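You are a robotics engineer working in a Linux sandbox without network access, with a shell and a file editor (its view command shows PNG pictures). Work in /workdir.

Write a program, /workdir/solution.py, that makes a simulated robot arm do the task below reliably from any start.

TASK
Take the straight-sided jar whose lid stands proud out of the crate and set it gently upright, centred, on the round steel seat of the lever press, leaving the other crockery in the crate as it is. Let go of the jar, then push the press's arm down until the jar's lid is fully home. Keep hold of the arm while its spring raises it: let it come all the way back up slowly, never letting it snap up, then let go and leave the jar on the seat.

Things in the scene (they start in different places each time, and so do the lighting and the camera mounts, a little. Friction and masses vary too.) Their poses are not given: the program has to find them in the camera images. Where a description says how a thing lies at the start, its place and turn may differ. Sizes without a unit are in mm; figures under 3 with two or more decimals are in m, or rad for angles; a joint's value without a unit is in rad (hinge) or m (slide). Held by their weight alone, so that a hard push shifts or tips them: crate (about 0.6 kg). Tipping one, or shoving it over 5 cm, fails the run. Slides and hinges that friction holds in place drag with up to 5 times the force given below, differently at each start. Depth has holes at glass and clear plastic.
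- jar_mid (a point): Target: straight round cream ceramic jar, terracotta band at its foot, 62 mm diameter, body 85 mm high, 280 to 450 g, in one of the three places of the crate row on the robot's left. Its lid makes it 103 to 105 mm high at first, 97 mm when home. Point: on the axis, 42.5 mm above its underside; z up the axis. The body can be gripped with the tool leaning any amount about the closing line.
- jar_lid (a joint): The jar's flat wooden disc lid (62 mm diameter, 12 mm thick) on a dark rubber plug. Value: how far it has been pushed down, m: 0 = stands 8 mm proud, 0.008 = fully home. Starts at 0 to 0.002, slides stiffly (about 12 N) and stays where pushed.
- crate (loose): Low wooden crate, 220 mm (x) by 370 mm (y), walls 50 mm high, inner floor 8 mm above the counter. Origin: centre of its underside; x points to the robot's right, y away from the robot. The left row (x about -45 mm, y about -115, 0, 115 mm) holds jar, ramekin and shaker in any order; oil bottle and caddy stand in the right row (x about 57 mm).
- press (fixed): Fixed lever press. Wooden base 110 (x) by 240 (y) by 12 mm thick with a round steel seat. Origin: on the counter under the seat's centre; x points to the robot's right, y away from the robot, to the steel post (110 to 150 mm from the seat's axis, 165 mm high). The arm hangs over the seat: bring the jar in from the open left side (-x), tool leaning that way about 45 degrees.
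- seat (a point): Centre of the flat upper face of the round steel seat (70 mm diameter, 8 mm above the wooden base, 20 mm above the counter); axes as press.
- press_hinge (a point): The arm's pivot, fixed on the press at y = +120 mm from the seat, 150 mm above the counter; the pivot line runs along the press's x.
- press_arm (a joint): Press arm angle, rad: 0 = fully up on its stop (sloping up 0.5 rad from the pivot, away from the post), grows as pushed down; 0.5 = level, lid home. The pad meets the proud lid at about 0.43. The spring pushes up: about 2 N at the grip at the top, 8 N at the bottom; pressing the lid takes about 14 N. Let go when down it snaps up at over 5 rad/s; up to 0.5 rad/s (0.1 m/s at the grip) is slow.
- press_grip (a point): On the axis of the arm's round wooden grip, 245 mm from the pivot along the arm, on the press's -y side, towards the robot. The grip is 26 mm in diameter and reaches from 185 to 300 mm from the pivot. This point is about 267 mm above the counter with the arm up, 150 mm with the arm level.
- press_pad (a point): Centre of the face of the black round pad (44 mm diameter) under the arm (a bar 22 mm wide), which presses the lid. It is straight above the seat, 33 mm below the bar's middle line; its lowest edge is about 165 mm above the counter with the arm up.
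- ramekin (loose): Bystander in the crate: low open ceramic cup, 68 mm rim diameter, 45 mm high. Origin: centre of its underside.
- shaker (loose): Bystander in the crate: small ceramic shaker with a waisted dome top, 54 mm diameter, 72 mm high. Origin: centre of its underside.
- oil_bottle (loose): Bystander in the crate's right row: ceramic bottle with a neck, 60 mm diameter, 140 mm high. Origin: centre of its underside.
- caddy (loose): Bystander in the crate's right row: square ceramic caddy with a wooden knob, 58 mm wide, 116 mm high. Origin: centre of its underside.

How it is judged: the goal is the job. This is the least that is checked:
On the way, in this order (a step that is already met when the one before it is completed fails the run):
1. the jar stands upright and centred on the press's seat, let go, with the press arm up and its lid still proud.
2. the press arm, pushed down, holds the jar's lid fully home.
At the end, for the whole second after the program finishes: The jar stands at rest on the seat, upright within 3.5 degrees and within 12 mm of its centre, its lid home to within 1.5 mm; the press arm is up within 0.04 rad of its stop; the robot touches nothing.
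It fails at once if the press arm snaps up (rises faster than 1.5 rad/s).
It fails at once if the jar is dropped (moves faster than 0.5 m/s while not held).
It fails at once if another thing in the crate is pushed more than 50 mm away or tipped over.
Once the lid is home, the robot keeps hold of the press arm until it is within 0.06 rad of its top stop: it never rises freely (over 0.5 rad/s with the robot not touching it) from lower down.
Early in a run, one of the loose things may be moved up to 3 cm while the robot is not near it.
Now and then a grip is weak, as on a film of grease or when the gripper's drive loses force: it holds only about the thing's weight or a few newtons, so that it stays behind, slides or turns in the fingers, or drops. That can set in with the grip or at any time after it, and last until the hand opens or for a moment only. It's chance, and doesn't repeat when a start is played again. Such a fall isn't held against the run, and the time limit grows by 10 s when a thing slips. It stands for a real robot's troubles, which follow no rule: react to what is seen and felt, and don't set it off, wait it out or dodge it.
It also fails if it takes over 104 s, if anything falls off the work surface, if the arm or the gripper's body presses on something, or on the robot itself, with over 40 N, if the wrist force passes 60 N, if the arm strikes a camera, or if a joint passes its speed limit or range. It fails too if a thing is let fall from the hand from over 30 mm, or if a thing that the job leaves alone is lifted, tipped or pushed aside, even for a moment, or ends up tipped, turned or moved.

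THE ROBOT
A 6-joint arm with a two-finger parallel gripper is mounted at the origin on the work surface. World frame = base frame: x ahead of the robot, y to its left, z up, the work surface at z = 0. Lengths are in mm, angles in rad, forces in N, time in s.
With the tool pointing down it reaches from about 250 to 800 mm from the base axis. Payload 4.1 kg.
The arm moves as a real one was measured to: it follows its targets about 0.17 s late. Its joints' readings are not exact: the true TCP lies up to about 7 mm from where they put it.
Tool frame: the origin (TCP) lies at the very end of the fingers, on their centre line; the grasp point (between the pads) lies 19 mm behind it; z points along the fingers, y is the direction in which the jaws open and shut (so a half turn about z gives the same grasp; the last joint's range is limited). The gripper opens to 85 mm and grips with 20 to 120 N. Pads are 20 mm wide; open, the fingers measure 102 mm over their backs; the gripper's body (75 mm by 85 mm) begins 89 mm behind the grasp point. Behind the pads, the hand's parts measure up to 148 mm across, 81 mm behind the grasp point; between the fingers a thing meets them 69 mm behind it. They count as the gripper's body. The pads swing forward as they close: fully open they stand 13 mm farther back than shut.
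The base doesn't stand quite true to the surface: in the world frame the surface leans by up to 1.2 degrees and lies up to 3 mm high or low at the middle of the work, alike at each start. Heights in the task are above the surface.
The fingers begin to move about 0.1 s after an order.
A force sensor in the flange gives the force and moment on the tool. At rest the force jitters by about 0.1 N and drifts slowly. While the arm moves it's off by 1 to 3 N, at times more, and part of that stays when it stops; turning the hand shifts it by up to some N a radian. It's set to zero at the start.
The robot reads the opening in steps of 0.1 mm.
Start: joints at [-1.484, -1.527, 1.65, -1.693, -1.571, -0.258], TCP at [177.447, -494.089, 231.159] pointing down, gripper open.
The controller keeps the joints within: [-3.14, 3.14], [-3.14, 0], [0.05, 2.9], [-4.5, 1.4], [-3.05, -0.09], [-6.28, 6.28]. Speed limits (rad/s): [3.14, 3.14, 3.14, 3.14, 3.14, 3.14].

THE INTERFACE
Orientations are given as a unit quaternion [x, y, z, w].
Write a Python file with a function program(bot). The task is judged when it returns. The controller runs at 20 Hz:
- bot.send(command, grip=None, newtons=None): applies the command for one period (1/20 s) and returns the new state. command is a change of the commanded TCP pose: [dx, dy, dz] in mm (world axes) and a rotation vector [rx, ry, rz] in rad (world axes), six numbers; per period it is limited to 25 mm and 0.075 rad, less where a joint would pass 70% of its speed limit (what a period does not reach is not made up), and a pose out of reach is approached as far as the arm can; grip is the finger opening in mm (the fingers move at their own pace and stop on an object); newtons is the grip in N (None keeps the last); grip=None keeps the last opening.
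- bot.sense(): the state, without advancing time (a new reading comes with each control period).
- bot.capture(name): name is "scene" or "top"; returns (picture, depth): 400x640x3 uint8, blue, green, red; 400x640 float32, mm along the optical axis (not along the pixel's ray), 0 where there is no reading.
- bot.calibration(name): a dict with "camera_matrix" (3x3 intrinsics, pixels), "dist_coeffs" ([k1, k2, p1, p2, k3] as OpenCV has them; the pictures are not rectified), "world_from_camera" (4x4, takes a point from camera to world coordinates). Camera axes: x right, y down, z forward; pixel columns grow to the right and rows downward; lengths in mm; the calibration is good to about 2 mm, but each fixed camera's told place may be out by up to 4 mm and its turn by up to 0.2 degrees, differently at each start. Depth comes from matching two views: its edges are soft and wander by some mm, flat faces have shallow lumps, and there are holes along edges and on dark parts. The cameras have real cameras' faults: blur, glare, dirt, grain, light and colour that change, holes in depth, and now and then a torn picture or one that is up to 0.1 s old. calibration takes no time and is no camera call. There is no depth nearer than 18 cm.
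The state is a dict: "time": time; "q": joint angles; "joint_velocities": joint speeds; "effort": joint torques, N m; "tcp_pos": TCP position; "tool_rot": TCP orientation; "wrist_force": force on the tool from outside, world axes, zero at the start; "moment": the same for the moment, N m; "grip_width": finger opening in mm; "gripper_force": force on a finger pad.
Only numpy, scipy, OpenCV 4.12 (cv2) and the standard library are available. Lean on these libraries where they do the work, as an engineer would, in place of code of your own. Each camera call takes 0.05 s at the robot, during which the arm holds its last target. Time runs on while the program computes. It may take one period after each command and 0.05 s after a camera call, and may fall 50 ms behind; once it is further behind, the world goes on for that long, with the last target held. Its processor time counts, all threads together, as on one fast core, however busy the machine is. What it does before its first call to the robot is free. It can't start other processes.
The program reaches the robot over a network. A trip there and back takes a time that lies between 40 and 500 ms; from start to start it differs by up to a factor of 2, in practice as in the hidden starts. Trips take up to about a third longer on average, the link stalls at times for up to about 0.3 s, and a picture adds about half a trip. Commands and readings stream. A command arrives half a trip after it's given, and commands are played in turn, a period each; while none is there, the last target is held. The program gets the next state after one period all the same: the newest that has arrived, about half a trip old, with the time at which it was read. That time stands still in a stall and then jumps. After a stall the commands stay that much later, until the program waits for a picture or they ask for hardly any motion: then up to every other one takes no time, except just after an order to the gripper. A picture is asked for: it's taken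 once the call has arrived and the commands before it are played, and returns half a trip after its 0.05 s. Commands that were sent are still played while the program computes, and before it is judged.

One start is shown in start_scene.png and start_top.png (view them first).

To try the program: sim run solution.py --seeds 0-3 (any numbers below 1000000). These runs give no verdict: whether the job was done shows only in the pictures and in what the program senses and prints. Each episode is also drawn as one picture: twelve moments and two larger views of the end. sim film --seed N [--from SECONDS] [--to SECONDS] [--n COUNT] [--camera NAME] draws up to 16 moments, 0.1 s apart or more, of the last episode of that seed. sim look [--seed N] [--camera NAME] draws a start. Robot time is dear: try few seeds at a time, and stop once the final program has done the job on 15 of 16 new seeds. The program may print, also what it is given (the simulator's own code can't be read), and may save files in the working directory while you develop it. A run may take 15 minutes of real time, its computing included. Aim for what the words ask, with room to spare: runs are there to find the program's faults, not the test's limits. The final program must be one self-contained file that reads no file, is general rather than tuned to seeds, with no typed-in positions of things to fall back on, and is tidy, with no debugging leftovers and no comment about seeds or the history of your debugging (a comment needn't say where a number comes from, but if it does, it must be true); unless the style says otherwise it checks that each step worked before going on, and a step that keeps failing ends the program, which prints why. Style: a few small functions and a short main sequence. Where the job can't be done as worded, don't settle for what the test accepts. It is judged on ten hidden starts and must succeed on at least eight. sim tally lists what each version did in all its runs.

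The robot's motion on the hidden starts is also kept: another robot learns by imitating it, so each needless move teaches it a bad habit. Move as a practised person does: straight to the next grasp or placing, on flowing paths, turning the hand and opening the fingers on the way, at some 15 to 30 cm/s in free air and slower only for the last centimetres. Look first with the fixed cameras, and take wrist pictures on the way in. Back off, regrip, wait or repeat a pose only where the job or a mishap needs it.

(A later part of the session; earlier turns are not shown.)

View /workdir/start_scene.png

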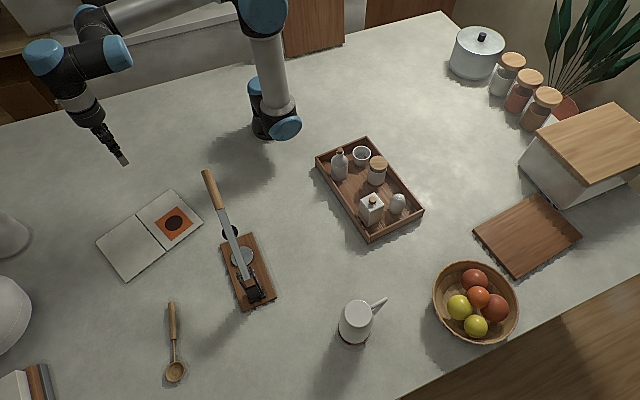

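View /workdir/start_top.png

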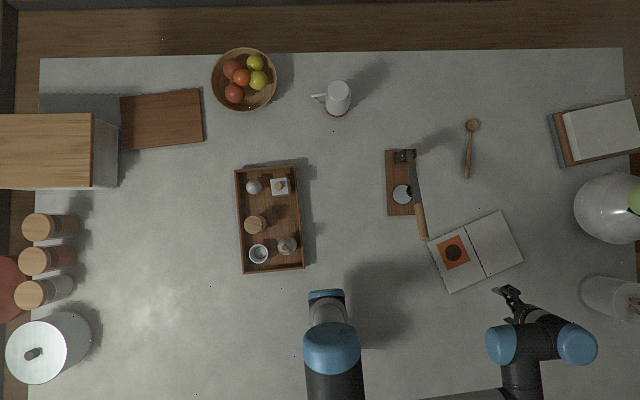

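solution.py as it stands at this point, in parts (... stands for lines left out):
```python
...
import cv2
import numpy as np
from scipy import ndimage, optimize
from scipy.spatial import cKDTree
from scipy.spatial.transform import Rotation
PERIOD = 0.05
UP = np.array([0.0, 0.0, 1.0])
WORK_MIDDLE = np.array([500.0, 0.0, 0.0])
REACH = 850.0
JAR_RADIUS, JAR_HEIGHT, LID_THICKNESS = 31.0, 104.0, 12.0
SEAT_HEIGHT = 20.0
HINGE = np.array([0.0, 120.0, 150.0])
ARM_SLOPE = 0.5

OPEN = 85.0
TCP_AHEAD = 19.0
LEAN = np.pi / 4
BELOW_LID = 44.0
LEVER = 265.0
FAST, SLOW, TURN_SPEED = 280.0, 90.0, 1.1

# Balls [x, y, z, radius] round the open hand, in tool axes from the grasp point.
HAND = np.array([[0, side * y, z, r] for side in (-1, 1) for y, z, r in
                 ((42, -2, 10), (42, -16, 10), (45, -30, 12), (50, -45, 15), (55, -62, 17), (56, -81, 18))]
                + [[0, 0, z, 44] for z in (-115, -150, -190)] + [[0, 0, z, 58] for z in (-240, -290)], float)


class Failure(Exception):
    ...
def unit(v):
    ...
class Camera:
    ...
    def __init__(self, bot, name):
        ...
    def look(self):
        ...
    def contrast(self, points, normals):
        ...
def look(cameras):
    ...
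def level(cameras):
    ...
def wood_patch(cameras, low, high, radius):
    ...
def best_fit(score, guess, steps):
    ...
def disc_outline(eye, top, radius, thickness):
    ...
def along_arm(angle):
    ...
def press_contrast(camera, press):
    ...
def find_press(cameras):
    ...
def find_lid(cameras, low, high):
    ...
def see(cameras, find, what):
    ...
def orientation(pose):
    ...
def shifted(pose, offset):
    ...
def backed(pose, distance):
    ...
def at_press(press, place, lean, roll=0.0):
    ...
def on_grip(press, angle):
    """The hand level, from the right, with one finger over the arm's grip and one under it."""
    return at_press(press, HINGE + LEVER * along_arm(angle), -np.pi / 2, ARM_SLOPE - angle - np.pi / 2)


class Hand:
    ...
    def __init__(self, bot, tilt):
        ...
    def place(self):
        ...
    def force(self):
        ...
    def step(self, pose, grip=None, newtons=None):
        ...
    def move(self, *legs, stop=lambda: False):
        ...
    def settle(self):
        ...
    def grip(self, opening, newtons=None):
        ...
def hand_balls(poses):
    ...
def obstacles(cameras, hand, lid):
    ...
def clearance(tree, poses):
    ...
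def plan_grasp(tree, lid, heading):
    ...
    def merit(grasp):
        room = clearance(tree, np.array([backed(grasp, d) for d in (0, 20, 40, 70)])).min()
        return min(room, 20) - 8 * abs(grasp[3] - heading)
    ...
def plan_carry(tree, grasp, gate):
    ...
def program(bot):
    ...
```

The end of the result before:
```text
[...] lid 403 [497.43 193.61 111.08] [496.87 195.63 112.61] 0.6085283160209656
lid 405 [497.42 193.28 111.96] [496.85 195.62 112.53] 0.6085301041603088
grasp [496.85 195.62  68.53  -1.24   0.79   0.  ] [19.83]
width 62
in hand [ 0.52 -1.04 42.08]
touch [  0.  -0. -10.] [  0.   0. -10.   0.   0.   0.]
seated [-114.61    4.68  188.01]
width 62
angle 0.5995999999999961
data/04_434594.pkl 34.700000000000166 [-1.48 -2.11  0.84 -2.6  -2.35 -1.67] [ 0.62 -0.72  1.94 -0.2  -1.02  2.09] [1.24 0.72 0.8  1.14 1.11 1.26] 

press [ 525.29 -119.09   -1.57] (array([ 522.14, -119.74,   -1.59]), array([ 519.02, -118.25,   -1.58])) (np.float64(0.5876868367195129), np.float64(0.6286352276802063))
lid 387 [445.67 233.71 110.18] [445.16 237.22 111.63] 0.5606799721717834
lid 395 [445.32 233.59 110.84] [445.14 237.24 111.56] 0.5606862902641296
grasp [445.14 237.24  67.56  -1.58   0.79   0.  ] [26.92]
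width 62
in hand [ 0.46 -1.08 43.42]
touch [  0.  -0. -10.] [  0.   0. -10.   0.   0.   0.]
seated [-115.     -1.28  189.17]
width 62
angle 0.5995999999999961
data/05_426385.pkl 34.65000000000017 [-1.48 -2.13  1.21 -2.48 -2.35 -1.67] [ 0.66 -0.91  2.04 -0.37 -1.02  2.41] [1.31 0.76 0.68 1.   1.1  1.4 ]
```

```bash
cd /workdir; python3 - <<'E'
s=open('solution.py').read()
s=s.replace('''    """The hand level, from the right, with one finger over the arm's grip and one under it."""
    return at_press(press, HINGE + LEVER * along_arm(angle), -np.pi / 2, ARM_SLOPE - angle - np.pi / 2)
''','''    """The hand on the arm's grip from the near right, one finger over it and one under it."""
    turn = Rotation.from_euler("XZ", [angle - ARM_SLOPE, -SLANT]) * orientation(np.array([0, 0, 0, 0, -0.5, -0.5]) * np.pi)
    heading, pitch, roll = turn.as_euler("ZYZ")
    pose = at_press(press, HINGE + LEVER * along_arm(angle), pitch - np.pi, roll - np.pi)
    return pose + [0, 0, 0, heading - np.pi, 0, 0]
''').replace("LEVER = 265.0\n","LEVER = 265.0\nSLANT = 0.45\n")
s=s.replace('''        return min(room, 20) - 8 * abs(grasp[3] - heading)''','''        stretch = np.hypot(*backed(grasp, 410)[:2]) - 740
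        return min(room, 20) - 8 * abs(grasp[3] - heading) - 0.3 * max(stretch, 0)''')
open('solution.py','w').write(s)
E
python3 -c "
from solution import *
for a in (0,.3,.5,.6):
  p=on_grip(np.array([0,0,0.]),a);print(p.round(2),orientation(p).as_matrix().T.round(2).tolist())"
python3 fake.py | grep data; cat solution.py wrap.py > dev.py; sim run dev.py --seeds 0
```

```text
[   0.   -112.56  277.05   -0.4    -1.36   -1.11] [[-0.43, -0.79, 0.43], [-0.0, 0.48, 0.88], [-0.9, 0.38, -0.21]]
[   0.   -139.72  202.65   -0.44   -1.48   -1.39] [[-0.43, -0.88, 0.18], [-0.0, 0.2, 0.98], [-0.9, 0.43, -0.09]]
[   0.   -145.    150.     -0.45   -1.57   -1.57] [[-0.43, -0.9, 0.0], [0.0, 0.0, 1.0], [-0.9, 0.43, -0.0]]
[   0.   -143.68  123.54   -0.45   -1.61   -1.66] [[-0.43, -0.9, -0.09], [-0.0, -0.1, 1.0], [-0.9, 0.43, 0.04]]
data/00_435411.pkl 34.80000000000016 [-1.48 -2.15  1.   -2.54 -2.35 -1.71] [ 0.67 -0.94  1.98 -0.57 -0.76  1.9 ] [1.28 0.71 0.74 1.08 1.11 1.21] 
data/01_425720.pkl 34.60000000000017 [-1.48 -2.07  1.18 -2.75 -2.34 -1.69] [ 0.59 -0.98  2.21 -0.56 -0.95  2.22] [1.19 0.73 0.82 1.09 1.13 1.23] 
data/02_448679.pkl 35.10000000000014 [-1.48 -2.1   1.01 -2.65 -2.35 -1.7 ] [ 0.68 -0.93  2.03 -0.55 -0.83  2.23] [1.21 0.74 0.8  1.1  1.12 1.22] 
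data/03_440645.pkl 34.700000000000166 [-1.48 -1.92 -1.2  -3.   -2.34 -1.69] [ 0.43  0.51  2.08  0.76 -0.97  1.75] [ 0.94  5.94 11.95  6.77  1.02  0.99] 
data/04_434594.pkl 34.700000000000166 [-1.48 -2.11  0.9  -2.6  -2.35 -1.7 ] [ 0.62 -0.89  1.94 -0.54 -0.78  2.09] [1.24 0.72 0.8  1.13 1.11 1.21] 
data/05_426385.pkl 34.65000000000017 [-1.48 -2.13  1.24 -2.48 -2.35 -1.7 ] [ 0.66 -1.04  2.04 -0.61 -0.8   2.41] [1.31 0.76 0.68 0.99 1.1  1.4 ] 
seed 0: stopped at 29.61 s: the force at the wrist passed 60 N (29.61 s, 0.15 s of it while the program computed)
  peaks (forces smoothed over 0.04 s; joint_speed as a share of its limit): {'wrist_N': 60.29, 'joint_speed': 0.67}
  printed:
    press [ 566.07 -269.53   -1.35] (array([ 571.27, -270.64,   -1.37]), array([ 559.67, -271.79,   -1.37])) (np.float64(0.6395005583763123), np.float64(0.6817705035209656))
    lid 472 [672.47 143.21 110.44] [672.77 145.78 109.39] 0.5677307844161987
    lid 454 [674.68 143.12 111.3 ] [673.08 144.96 112.24] 0.4523744583129883
    grasp [673.08 144.96  68.24  -1.27   0.79   0.  ] [25.53]
    width 58.653000000000006
    lid 543 [ 550.46 -198.8   141.65] [ 548.98 -200.07  137.36] 0.5921293497085571
    in hand [-1.41 -2.33 37.36]
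    touch [-0.19  0.2  -4.71] [ 0.   0.  -6.4  0.   0.   0. ]
    lid 120 [ 560.06 -258.12  126.1 ] [ 558.48 -254.06  127.82] 0.4087597131729126
    seated [-6.99 17.15  3.82]
    width 23.807000000000002
    angle 0.5347999999999973
    logs/0_440645.pkl
seed 0 drawn, picture: /workdir/pics/film_7_0.png
1 run
```

View /workdir/pics/film_7_0.png

```bash
cd /workdir; cat > dump.py <<'E'
import pickle,sys,numpy as np
np.set_printoptions(precision=1,suppress=True,linewidth=200)
d=pickle.load(open(sys.argv[1],'rb'));a,b,k=float(sys.argv[2]),float(sys.argv[3]),int(sys.argv[4])
p=d['s0']['tcp_pos'].copy();pi={i:n for n,i,_ in d['pics']}
for i,(c,g,n,r) in enumerate(d['rows']):
    p=p+c[:3]
    if a<=r['time']<=b and (i%k==0 or i in pi): print(i,'%.2f'%r['time'],p,r['tcp_pos']-p,'F',r['wrist_force'],g,'%.1f %.1f'%(r['grip_width'],r['gripper_force']),'PIC' if i in pi else '')
E
cat > pics.py <<'E'
import pickle,sys,numpy as np,cv2
d=pickle.load(open(sys.argv[1],'rb'));T={'top':[],'scene':[]}
sel=[int(a) for a in sys.argv[2:]]
for n,i,(im,dep) in d['pics']:
    T[n].append(cv2.resize(im[110:290,200:470] if n=='top' else im[130:310,170:440],None,fx=3,fy=3,interpolation=cv2.INTER_CUBIC))
print(len(T['top']))
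cv2.imwrite('o.png',np.vstack([np.hstack([T['top'][k],T['scene'][k]]) for k in sel]))
E
python3 pics.py logs/0_* 1 2 3; python3 dump.py logs/0_* 0 40 3; python3 -c "import matplotlib"
```

View /workdir/o.png

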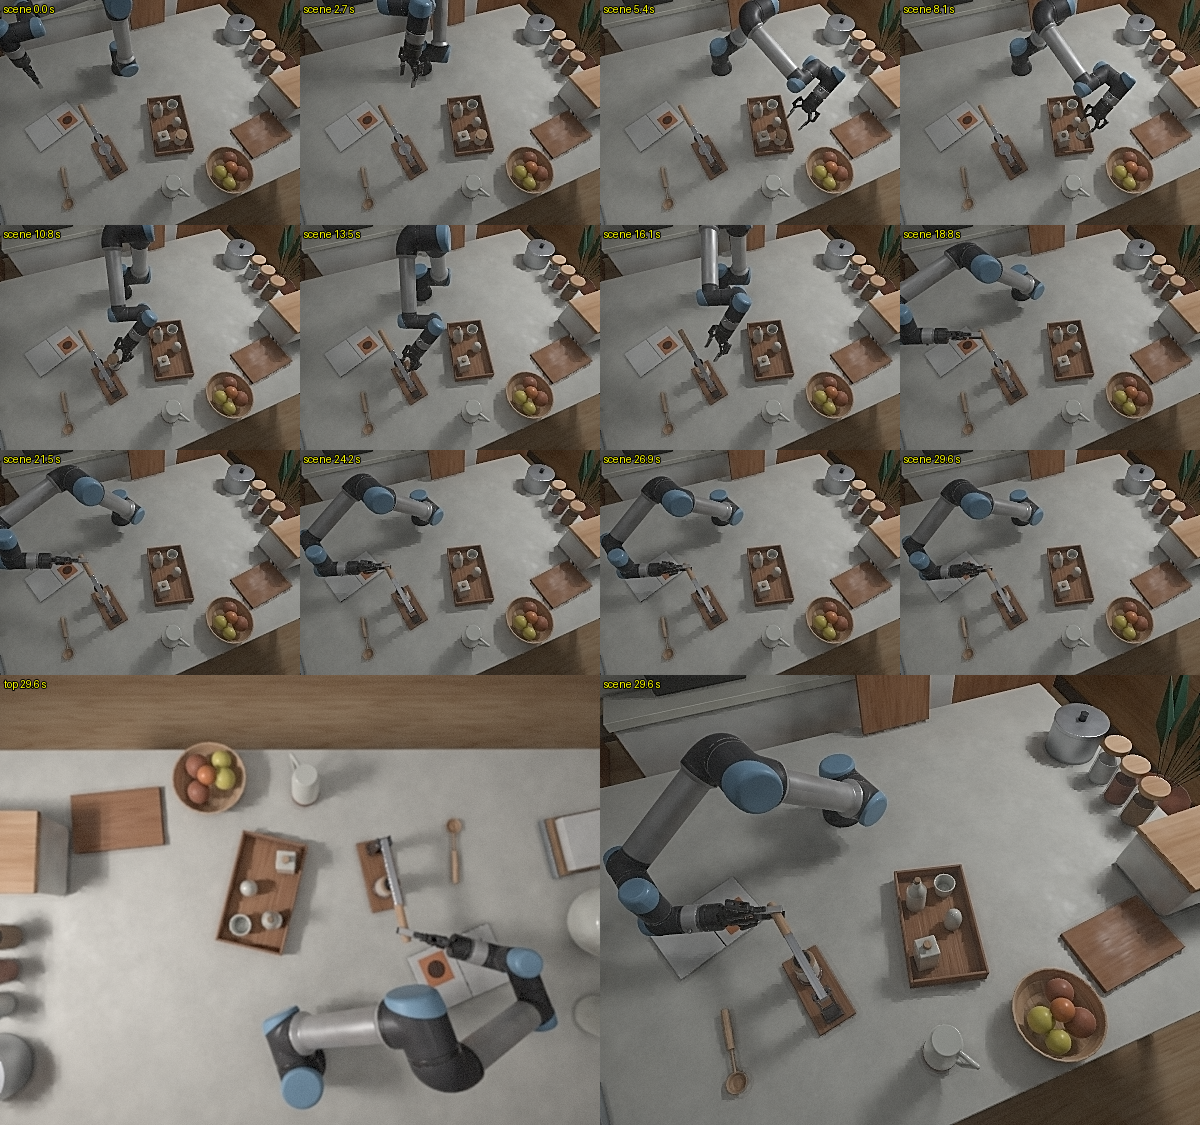

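```text
4
0 0.62 [ 177.6 -493.5  231.5] [-0.1 -0.6 -0.3] F [-0.1  0.  -0.1] None 85.4 0.0 PIC
3 0.78 [ 182.3 -486.6  237.7] [-4.9 -7.3 -6.6] F [-0.5  0.4 -0. ] None 85.4 0.0 
6 0.93 [ 196.5 -466.1  256.5] [-18.  -26.2 -23.9] F [-0.5 -0.8 -1.3] None 85.4 0.0 
9 1.08 [ 215.2 -438.9  281.3] [-30.4 -44.1 -40.5] F [-0.9 -0.2 -0.6] None 85.4 0.0 
12 1.23 [ 234.2 -411.5  306.4] [-35.2 -51.6 -46.9] F [-0.4 -0.2 -1.1] None 85.4 0.0 
15 1.38 [ 253.2 -383.9  331.2] [-36.1 -53.3 -47.9] F [ 0.4  1.3 -0.5] None 85.4 0.0 
18 1.52 [ 273.1 -354.9  350.8] [-38.2 -56.8 -43.9] F [-1.   0.5 -0.4] None 85.4 0.0 
21 1.68 [ 295.1 -322.5  358.2] [-40. -60. -26.] F [-0.6 -0.5 -1. ] None 85.4 0.0 
24 1.83 [ 318.3 -288.2  359.1] [-42.9 -64.6  -9.6] F [-0.3 -0.3 -0.7] None 85.4 0.0 
27 1.98 [ 341.6 -253.7  359.6] [-44.  -66.5  -2.6] F [-0.1 -1.1 -1. ] None 85.4 0.0 
30 2.12 [ 364.9 -219.3  360.1] [-45.6 -68.8  -1.3] F [-1.1 -0.2 -1.3] None 85.4 0.0 
33 2.28 [ 388.2 -184.9  360.6] [-44.4 -67.1  -1.1] F [ 0.9  0.6 -1.2] None 85.4 0.0 
36 2.42 [ 411.4 -150.4  361. ] [-45.8 -69.1  -1. ] F [ 0.  -0.5 -3. ] None 85.4 0.0 
39 2.58 [ 434.1 -116.7  358. ] [-44.  -66.6   2.5] F [-0.2 -0.8 -2. ] None 85.4 0.0 
42 2.73 [455.2 -85.2 344.8] [-43.3 -65.8  15.7] F [ 0.9  0.  -4. ] None 85.4 0.0 
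45 2.88 [475.2 -55.1 324.7] [-39.5 -60.8  31.1] F [ 0.5 -2.2 -1.9] None 85.4 0.0 
48 3.03 [495.  -25.2 303.8] [-38.3 -59.2  38.5] F [ 1.  -2.  -0.8] None 85.4 0.0 
51 3.18 [514.9   4.7 282.9] [-37.9 -58.8  40.3] F [ 0.1 -1.9 -3.6] None 85.4 0.0 
54 3.33 [534.7  34.6 262. ] [-37.9 -58.7  40.6] F [ 0.9 -2.1 -3.9] None 85.4 0.0 
57 3.48 [554.6  64.5 241.1] [-39.  -60.3  41.9] F [ 0.5 -1.2 -4. ] None 85.4 0.0 
60 3.63 [574.4  94.5 220.3] [-37.9 -58.6  40.8] F [-0.6 -1.9 -5.5] None 85.4 0.0 
63 3.78 [594.2 124.4 199.5] [-37.9 -58.6  40.8] F [ 0.7 -2.5 -2.7] None 85.4 0.0 
66 3.93 [614.  154.4 178.6] [-37.9 -58.6  40.8] F [-0.3 -1.3 -5.2] None 85.4 0.0 
69 4.08 [633.5 183.8 158.3] [-37.5 -57.9  40.5] F [ 1.1 -3.5 -3.8] None 85.4 0.0 
72 4.23 [647.7 205.3 143.4] [-31.8 -49.4  34.6] F [ 0.7 -3.5 -3.7] None 85.4 0.0 
75 4.38 [652.1 212.  138.7] [-18.8 -29.4  20.6] F [ 0.1 -0.6 -4.7] None 85.4 0.0 
77 4.97 [652.4 212.  138.2] [-0.1  0.2  0.3] F [ 0.9 -2.6 -4.5] None 85.4 0.0 PIC
78 5.03 [652.6 211.3 137.5] [-0.3  1.   1. ] F [ 0.7 -2.5 -4.8] None 85.4 0.0 
81 5.17 [655.3 202.6 129.1] [-3.   9.5  9.4] F [ 0.4 -3.1 -4.6] None 85.4 0.0 
84 5.32 [660.6 185.5 112.3] [-7.6 24.6 24.1] F [ 0.9 -1.9 -4.9] None 85.4 0.0 
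87 5.47 [665.2 170.8  97.5] [-9.1 30.1 29.8] F [ 0.2 -1.8 -3.9] None 85.4 0.0 
90 5.62 [668.3 160.9  87. ] [-7.1 23.7 24.2] F [ 0.5 -1.9 -4.5] None 85.4 0.0 
93 5.78 [671.1 151.9  77.3] [-5.8 19.1 20.1] F [ 1.1 -3.  -4.3] None 85.4 0.0 
96 5.92 [673.9 142.9  67.7] [-5.6 18.2 19.5] F [ 1.5 -2.6 -4. ] None 85.4 0.0 
99 6.07 [676.2 135.3  59.4] [-5.1 16.6 17.8] F [ 1.  -1.5 -4. ] None 85.4 0.0 
102 6.22 [677.3 131.8  55.8] [-3.4 11.2 12. ] F [ 0.8 -3.5 -4.2] None 85.4 0.0 
105 6.37 [677.4 131.5  55.4] [-1.4  4.4  4.7] F [ 0.8 -2.7 -4.8] None 85.4 0.0 
108 6.52 [677.4 131.5  55.4] [-0.4  1.   1.1] F [ 0.5 -2.6 -4.7] None 85.4 0.0 
111 6.67 [677.4 131.5  55.4] [-0.1  0.1  0.1] F [ 0.8 -2.  -4.2] 0 85.4 0.0 
114 6.83 [677.4 131.5  55.4] [-0.  0.  0.] F [ 1.1 -2.  -4.5] 0 77.0 0.0 
117 6.97 [677.4 131.5  55.4] [ 0.4 -0.   0.7] F [ 1.2 -2.2 -1.4] 0 58.7 56.3 
120 7.12 [677.4 131.5  55.5] [ 0.3 -0.   0.5] F [ 1.5 -1.6 -0.1] None 58.7 56.4 
123 7.28 [677.4 131.4  59. ] [ 0.3  0.  -3. ] F [ 1.6 -1.5 -0.4] None 58.7 56.4 
126 7.42 [677.5 131.3  72.6] [  0.    0.2 -16.4] F [ 1.1 -2.2 -6.5] None 58.7 56.0 
129 7.58 [677.7 131.   97.4] [ -0.6   0.5 -37. ] F [  1.3  -1.8 -10.6] None 58.7 55.8 
132 7.72 [677.8 130.6 127. ] [ -0.7   0.7 -52.9] F [  1.   -1.8 -10.5] None 58.7 55.8 
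135 7.88 [678.  130.2 157. ] [ -0.5   0.8 -57.5] F [ 1.2 -1.2 -9.1] None 58.7 55.8 
138 8.02 [677.3 127.4 185.1] [  0.6   3.4 -58.3] F [ 0.6 -3.1 -9.7] None 58.7 55.8 
141 8.18 [671.  109.7 201.6] [  7.   20.5 -43.6] F [ 0.2 -1.2 -8.9] None 58.7 55.8 
144 8.32 [658.4  74.5 204.7] [ 18.   50.2 -20.5] F [ 1.5 -2.7 -7.6] None 58.7 55.8 
147 8.47 [644.1  35.  204.3] [25.2 69.6 -5.2] F [ 0.6 -1.3 -7.6] None 58.7 55.8 
150 8.62 [629.9  -4.3 203.6] [27.5 75.  -0.4] F [ 1.3 -3.6 -9.7] None 58.7 55.8 
153 8.78 [617.1 -39.4 198.7] [26.4 71.5  4.9] F [ 3.7 -2.2 -8.9] None 58.7 55.8 
156 8.92 [607.2 -66.6 185.8] [23.3 62.3 16.6] F [ 0.5 -2.4 -7.6] None 58.7 55.8 
159 9.07 [598.4 -90.3 169.4] [18.9 50.3 26.7] F [ 1.  -3.4 -7.7] None 58.7 55.8 
162 9.22 [ 589.8 -113.8  152.8] [18.  47.9 31.3] F [ 0.7 -3.6 -9.5] None 58.7 55.8 
165 9.37 [ 581.1 -137.3  136.3] [17.6 47.1 32.1] F [ 1.4 -2.2 -8.8] None 58.7 55.8 
168 9.53 [ 572.4 -160.8  119.7] [17.  45.6 31.3] F [ 1.4 -1.9 -9.2] None 58.7 55.8 
171 9.67 [ 563.8 -184.2  103.2] [17.8 48.1 32.9] F [ 1.6 -3.1 -8. ] None 58.7 55.8 
174 9.82 [ 556.8 -203.3   89.8] [17.4 46.8 32.1] F [ 2.1 -2.  -9.4] None 58.7 55.8 
177 9.97 [ 553.9 -211.2   84.2] [11.5 30.9 20.9] F [-0.1 -1.8 -9.2] None 58.7 55.8 
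180 10.12 [ 553.6 -211.9   83.7] [ 4.6 12.8  8.1] F [  1.8  -2.3 -10.2] None 58.7 55.8 
183 10.28 [ 553.6 -211.9   83.7] [0.9 3.3 1.4] F [ 1.  -3.4 -9.1] None 58.7 55.8 
186 10.96 [ 553.6 -212.1   83.7] [-0.2  0.4 -0.6] F [ 1.6 -2.2 -8.8] None 58.7 55.8 PIC
189 11.11 [ 554.4 -215.4   83.8] [-1.   3.7 -0.7] F [ 1.4 -2.1 -8.7] None 58.7 55.8 
192 11.27 [ 556.7 -225.2   84. ] [-3.1 12.7 -0.9] F [ 1.2 -1.9 -8.7] None 58.7 55.8 
195 11.41 [ 559.7 -238.2   84.3] [-5.1 21.4 -1.1] F [ 1.7 -2.5 -9.6] None 58.7 55.8 
198 11.56 [ 562.7 -251.4   84.6] [-5.8 24.9 -1.2] F [ 0.9 -2.2 -8.7] None 58.7 55.8 
201 11.72 [ 565.8 -264.5   85. ] [-6.  25.3 -1.2] F [ 1.4 -2.8 -8.7] None 58.7 55.8 
204 11.86 [ 568.5 -276.2   84.6] [-5.9 25.  -0.6] F [ 0.8 -2.7 -8.6] None 58.7 55.8 
207 12.01 [ 569.9 -282.2   81.5] [-4.2 18.   2.7] F [ 1.4 -3.1 -9.7] None 58.7 55.8 
210 12.17 [ 570.  -283.    77.3] [-1.8  7.4  6.1] F [ 1.5 -2.9 -9.4] None 58.7 55.8 
213 12.32 [ 570.  -283.    75.5] [-0.6  1.9  4.7] F [ 1.6 -2.3 -9. ] None 58.7 55.8 
216 12.46 [ 570.  -283.    75.4] [-0.3  0.5  1.5] F [ 1.  -2.1 -8.8] None 58.7 55.8 
219 12.61 [ 570.  -283.    75.3] [-0.3  0.3 -0.2] F [ 1.6 -2.3 -8.7] None 58.7 55.8 
222 12.76 [ 570.  -283.    74.8] [-0.2  0.2 -0. ] F [ 1.6 -2.4 -8.5] None 58.7 55.8 
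225 12.92 [ 570.  -283.    73.8] [-0.2  0.2  0.8] F [ 1.6 -2.5 -8.7] None 58.7 55.8 
228 13.06 [ 570.  -282.9   72.6] [-0.2  0.2  1.5] F [ 1.8 -2.5 -8.6] None 58.7 55.8 
231 13.22 [ 570.  -282.9   71.4] [-0.2  0.2  1.6] F [ 1.5 -2.6 -8.4] None 58.7 55.8 
234 13.37 [ 570.  -282.9   70.2] [-0.2  0.2  1.7] F [ 1.3 -2.5 -8.6] None 58.7 55.8 
237 13.51 [ 570.  -282.9   69. ] [-0.2  0.2  1.7] F [ 1.2 -2.3 -8.5] None 58.7 55.8 
240 13.67 [ 570.  -282.9   67.8] [-0.2  0.2  1.7] F [ 1.6 -2.6 -8.7] None 58.7 55.8 
243 13.82 [ 570.  -282.9   66.6] [-0.2  0.2  1.7] F [ 1.6 -2.8 -8.7] None 58.7 55.8 
246 13.96 [ 570.  -282.9   65.4] [-0.2  0.2  1.7] F [ 0.7 -2.5 -8. ] None 58.7 55.8 
249 14.12 [ 570.  -282.8   64.2] [-0.2  0.2  1.7] F [ 1.6 -2.7 -8.3] None 58.7 55.8 
252 14.27 [ 570.  -282.8   63. ] [-0.2  0.2  1.7] F [ 0.4 -3.1 -6. ] None 58.7 56.0 
255 14.42 [ 570.  -282.8   63. ] [ 0.1 -0.1  1.5] F [-0.1 -1.2  1. ] 85.0 58.7 56.5 
258 14.57 [ 570.  -282.8   63. ] [ 0.  -0.   0.4] F [ 1.4 -2.8 -4.3] 85.0 67.2 0.0 
261 14.72 [ 570.  -282.8   63. ] [0. 0. 0.] F [ 1.5 -2.9 -4.4] 85.0 84.9 0.0 
264 14.87 [ 569.9 -282.7   63.2] [ 0.  -0.1 -0.1] F [ 1.3 -2.5 -4.7] None 85.0 0.0 
267 15.02 [ 569.3 -279.6   66.4] [ 0.6 -3.2 -3.4] F [ 1.2 -2.8 -4.6] None 85.0 0.0 
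270 15.16 [ 567.4 -270.4   76. ] [  2.4 -11.9 -12.5] F [ 1.1 -2.8 -5. ] None 85.0 0.0 
273 15.31 [ 564.8 -257.7   89.5] [  4.1 -20.8 -22. ] F [ 1.1 -3.3 -5.7] None 85.0 0.0 
276 15.47 [ 561.  -240.3  109.2] [  6.2 -28.6 -31.7] F [ 1.5 -3.1 -5.3] None 85.0 0.0 
279 15.62 [ 555.8 -218.9  138.4] [  8.7 -37.  -46.9] F [ 3.4 -3.5 -4.7] None 85.0 0.0 
282 15.77 [ 553.1 -207.8  172.9] [  7.5 -30.2 -60.6] F [ 2.1 -3.  -5.5] None 85.0 0.0 
285 15.92 [ 553.4 -209.   210. ] [  3.4 -10.2 -68.9] F [ 2.5 -1.  -6.7] None 85.0 0.0 
288 16.07 [ 554.2 -213.1  246.7] [  1.4   2.5 -72.1] F [ 2.1 -1.8 -4.6] None 85.0 0.0 
291 16.22 [ 554.3 -220.3  272.7] [  1.9   9.  -61.8] F [ 1.2 -1.7 -4.1] None 85.0 0.0 
294 16.36 [ 553.3 -232.5  282. ] [  3.1  17.5 -38. ] F [ 1.7 -1.8 -2.6] None 85.0 0.0 
297 16.52 [ 551.8 -246.6  285.6] [  3.5  23.7 -16.1] F [-0.3  1.4 -0.1] None 85.0 0.0 
300 16.67 [ 550.4 -260.7  289.4] [ 3.4 28.8 -9.9] F [-0.6  1.5  0.3] None 85.0 0.0 
303 16.82 [ 549.  -275.   293.6] [ 3.4 31.7 -9.6] F [-0.5  1.3  1.3] None 85.0 0.0 
306 16.97 [ 547.6 -289.4  298.3] [  3.4  32.3 -10.3] F [-2.  -0.1  1.8] None 85.0 0.0 
309 17.11 [ 545.8 -303.7  302.9] [  4.1  33.1 -10.8] F [-1.9  0.9  4.7] None 85.0 0.0 
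312 17.27 [ 538.7 -315.   304.4] [10. 29. -7.] F [-2.5 -0.5  4.7] None 85.0 0.0 
315 17.42 [ 523.  -321.3  300.4] [24.6 20.4  2.1] F [-3.2 -1.2  3.4] None 85.0 0.0 
318 17.56 [ 504.2 -325.8  294.4] [38.5 14.9  9.5] F [-2.6 -0.6  4.6] None 85.0 0.0 
321 17.72 [ 485.5 -330.5  288.4] [42.  13.6 10.7] F [-4.6 -1.5  6.4] None 85.0 0.0 
324 17.87 [ 466.9 -335.4  282.5] [42.7 13.5 12. ] F [-2.8 -2.1  6.9] None 85.0 0.0 
327 18.01 [ 452.  -336.9  277. ] [39.8 10.7 12. ] F [-4.6 -2.9  6.6] None 85.0 0.0 
330 18.17 [ 447.6 -327.8  272.8] [24.6 -3.3  9.9] F [-4.7 -4.7  6.4] None 85.0 0.0 
333 18.31 [ 450.4 -311.3  269.4] [  7.  -21.8   8. ] F [-5.6 -5.5  7.4] None 85.0 0.0 
336 18.46 [ 453.8 -294.5  266.1] [ -3.9 -32.7   6.6] F [-6.3 -5.6  6.9] None 85.0 0.0 
339 18.61 [ 456.2 -282.9  263.8] [ -5.9 -30.3   5.3] F [-6.3 -4.3  6.7] None 85.0 0.0 
342 18.77 [ 456.9 -279.6  263.2] [ -3.5 -16.4   2.6] F [-5.8 -5.2  7.6] None 85.0 0.0 
344 19.40 [ 456.9 -279.5  263.2] [ 0.3  3.3 -1.2] F [-5.8 -5.2  7.1] None 85.0 0.0 PIC
345 19.46 [ 456.9 -279.5  263.2] [ 0.3  3.3 -1.2] F [-5.7 -4.9  7.3] None 85.0 0.0 
348 19.60 [ 456.9 -279.5  263.2] [ 0.3  3.3 -1.3] F [-5.5 -4.9  7.2] None 85.0 0.0 
351 19.75 [ 456.9 -279.5  263.2] [ 0.3  3.3 -1.3] F [-5.6 -5.   7. ] None 85.0 0.0 
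354 19.91 [ 456.9 -279.5  263.2] [ 0.3  3.3 -1.3] F [-5.6 -4.9  7. ] None 85.0 0.0 
357 20.05 [ 456.9 -279.5  263.2] [ 0.3  3.3 -1.3] F [-5.7 -4.9  7. ] None 85.0 0.0 
360 20.21 [ 456.9 -279.5  263.2] [ 0.3  3.3 -1.2] F [-5.5 -4.8  7. ] None 85.0 0.0 
363 20.35 [ 456.9 -279.5  263.2] [ 0.3  3.3 -1.2] F [-5.5 -4.8  7.1] None 85.0 0.0 
366 20.51 [ 456.9 -279.5  263.2] [ 0.3  3.3 -1.3] F [-5.5 -4.8  7.1] 0 85.0 0.0 
369 20.66 [ 456.9 -279.5  263.2] [ 0.3  3.3 -1.3] F [-5.6 -4.6  6.9] 0 75.4 0.0 
372 20.81 [ 456.9 -279.5  263.2] [ 0.3  3.3 -1.3] F [-5.7 -4.7  6.9] 0 52.8 0.0 
375 20.96 [ 456.9 -279.5  263.2] [ 0.3  3.3 -1.1] F [-4.6 -5.7  9.6] 0 30.3 0.8 
378 21.11 [ 456.9 -279.5  263.2] [ 0.2  3.  -1.1] F [ -6.6 -11.   11.2] 0 23.8 41.9 
381 21.25 [ 456.7 -279.6  262.7] [ 0.5  3.1 -0.6] F [ -6.5 -10.8  10.8] None 23.8 41.9 
384 21.41 [ 454.6 -279.9  258.4] [2.5 3.4 3.7] F [ -6.8 -10.6  11.5] None 23.8 41.9 
387 21.56 [ 450.5 -280.7  249.1] [ 6.   4.  11.7] F [ -7.2 -12.1  11.6] None 23.8 42.0 
390 21.71 [ 446.1 -281.4  238.4] [ 8.   4.3 17.5] F [ -8.4 -12.   12.3] None 23.8 42.0 
393 21.86 [ 442.2 -282.1  227.5] [ 7.9  4.3 19.6] F [ -8.7 -11.5  13.6] None 23.8 41.9 
396 22.00 [ 438.8 -282.6  216.4] [ 7.3  4.2 20.9] F [-10.4  -9.8  13.7] None 23.8 41.9 
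399 22.15 [ 436.  -283.1  205.1] [ 6.3  4.1 21.3] F [-10.7  -9.4  12.3] None 23.8 41.8 
402 22.31 [ 433.6 -283.4  193.7] [ 5.1  3.9 21. ] F [-10.9  -8.4  13.1] None 23.8 41.7 
405 22.46 [ 431.8 -283.6  183.6] [ 4.   3.7 20. ] F [-12.2  -7.2  12.9] None 23.8 41.6 
408 22.60 [ 431.  -283.7  178.5] [ 2.5  3.6 14.5] F [-13.4  -6.8  13.3] None 23.8 41.5 
411 22.76 [ 430.9 -283.7  177.7] [0.9 3.4 5.4] F [-12.2  -6.2  13. ] None 23.8 41.4 
414 22.91 [ 430.9 -283.7  177.1] [0.3 3.4 1.3] F [-11.2  -6.2  12.8] None 23.8 41.4 
417 23.06 [ 430.8 -283.7  176.2] [0.2 3.4 1. ] F [-11.1  -7.1  12.8] None 23.8 41.3 
420 23.20 [ 430.6 -283.8  175.3] [0.2 3.4 1.1] F [-11.3  -6.5  12.6] None 23.8 41.3 
423 23.35 [ 430.5 -283.8  174.4] [0.2 3.4 1.1] F [-10.8  -6.2  12.5] None 23.8 41.3 
426 23.50 [ 430.4 -283.8  173.5] [0.2 3.4 1.1] F [-11.   -5.8  12.4] None 23.8 41.3 
429 23.66 [ 430.3 -283.8  172.5] [0.2 3.4 1.1] F [-11.3  -6.3  12.3] None 23.8 41.3 
432 23.81 [ 430.3 -283.8  171.6] [0.1 3.4 1.1] F [-11.   -6.1  12.5] None 23.8 41.3 
435 23.96 [ 430.2 -283.8  170.7] [0.1 3.4 1.1] F [-10.6  -5.8  12.3] None 23.8 41.3 
438 24.11 [ 430.1 -283.8  169.8] [0.1 3.4 1.1] F [-10.9  -5.6  12.4] None 23.8 41.3 
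441 24.26 [ 430.  -283.8  168.9] [0.1 3.4 1.1] F [-10.7  -5.9  12.3] None 23.8 41.2 
444 24.41 [ 429.9 -283.8  167.9] [0.1 3.4 1.1] F [-11.3  -5.7  12.7] None 23.8 41.2 
447 24.56 [ 429.8 -283.8  167. ] [0.1 3.4 1.1] F [-11.5  -5.5  12.7] None 23.8 41.2 
450 24.71 [ 429.8 -283.8  166.1] [0.1 3.4 1.1] F [-11.8  -5.5  12.5] None 23.8 41.2 
453 24.85 [ 429.7 -283.8  165.2] [0.1 3.4 1.2] F [-11.6  -5.4  12.4] None 23.8 41.2 
456 25.01 [ 429.6 -283.8  164.2] [0.1 3.4 1.1] F [-12.   -5.5  12.6] None 23.8 41.2 
459 25.16 [ 429.6 -283.8  163.3] [0.  3.4 1.1] F [-11.6  -5.6  12.6] None 23.8 41.2 
462 25.31 [ 429.5 -283.8  162.4] [0.  3.4 1.1] F [-11.7  -5.2  12.8] None 23.8 41.2 
465 25.45 [ 429.4 -283.8  161.5] [0.  3.5 1.2] F [-11.6  -5.   12.5] None 23.8 41.2 
468 25.60 [ 429.4 -283.8  160.6] [0.  3.5 1.2] F [-11.6  -5.4  12.4] None 23.8 41.2 
471 25.76 [ 429.3 -283.8  159.6] [0.  3.5 1.1] F [-11.8  -4.9  13.9] None 23.8 41.2 
474 25.91 [ 429.3 -283.8  158.7] [0.  3.5 1.4] F [-11.7  -5.7  17. ] None 23.8 41.2 
477 26.05 [ 429.2 -283.8  157.8] [0.  3.5 1.5] F [-11.7  -5.8  17.2] None 23.8 41.2 
480 26.20 [ 429.2 -283.8  156.9] [-0.   3.5  1.5] F [-12.1  -6.   16.5] None 23.8 41.2 
483 26.36 [ 429.2 -283.8  155.9] [-0.   3.5  1.5] F [-11.9  -5.9  16.7] None 23.8 41.2 
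486 26.50 [ 429.1 -283.8  155. ] [-0.   3.5  1.5] F [-12.1  -5.5  17. ] None 23.8 41.2 
489 26.65 [ 429.1 -283.8  154.1] [-0.   3.5  1.5] F [-12.   -5.4  16.7] None 23.8 41.2 
492 26.81 [ 429.1 -283.8  153.2] [-0.1  3.5  1.5] F [-12.2  -5.7  16.6] None 23.8 41.2 
495 26.92 [ 429.  -283.8  152.2] [-0.1  3.5  1.7] F [-12.1  -5.2  16.6] None 23.8 41.2 
498 26.92 [ 429.  -283.8  151.3] [-0.   3.5  2.7] F [-12.1  -5.2  16.6] None 23.8 41.2 
501 27.26 [ 429.  -283.8  150.4] [-0.1  3.5  2. ] F [-11.9  -4.8  16.5] None 23.8 41.2 
504 27.40 [ 429.  -283.8  149.5] [-0.1  3.5  2.4] F [-12.   -5.   16.8] None 23.8 41.1 
507 27.56 [ 429.  -283.7  148.6] [-0.1  3.5  2.5] F [-12.2  -4.9  16.7] None 23.8 41.1 
510 27.71 [ 429.  -283.7  147.6] [-0.1  3.5  2.5] F [-12.7  -4.6  17.1] None 23.8 41.1 
513 27.85 [ 429.  -283.7  146.7] [-0.1  3.5  2.6] F [-13.   -4.7  17.1] None 23.8 41.1 
516 28.00 [ 428.9 -283.7  145.8] [-0.1  3.5  2.5] F [-12.7  -4.5  17.1] None 23.8 41.1 
519 28.16 [ 428.9 -283.7  144.9] [-0.2  3.5  2.5] F [-12.5  -4.4  16.9] None 23.8 41.1 
522 28.31 [ 429.  -283.7  143.9] [-0.2  3.5  2.5] F [-12.9  -4.4  17.1] None 23.8 41.1 
525 28.42 [ 429.  -283.7  143. ] [-0.2  3.5  2.8] F [-13.2  -4.3  17.8] None 23.8 41.1 
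528 28.42 [ 429.  -283.7  142.1] [-0.2  3.5  3.7] F [-13.2  -4.3  17.8] None 23.8 41.1 
531 28.75 [ 429.  -283.6  141.2] [-0.2  3.5  3.1] F [-12.8  -6.6  26.2] None 23.7 41.4 
534 28.91 [ 429.  -283.6  140.2] [-0.2  3.5  3.7] F [-12.5  -7.8  32.4] None 23.7 41.7 
537 29.06 [ 429.  -283.6  139.3] [-0.3  3.5  4.3] F [-12.4  -9.3  39.6] None 23.7 42.2 
540 29.21 [ 429.  -283.6  138.4] [-0.3  3.5  4.9] F [-12.  -11.5  46.5] None 23.7 42.7 
543 29.35 [ 429.1 -283.6  138.5] [-0.3  3.5  4.4] F [-11.8 -12.7  53.9] None 23.7 43.3 
546 29.51 [ 429.  -283.7  142.4] [-0.2  3.6  0.1] F [-11.4 -14.2  61. ] None 23.7 44.1 
Traceback (most recent call last):
  File "<string>", line 1, in <module>
    import matplotlib
ModuleNotFoundError: No module named 'matplotlib'
```

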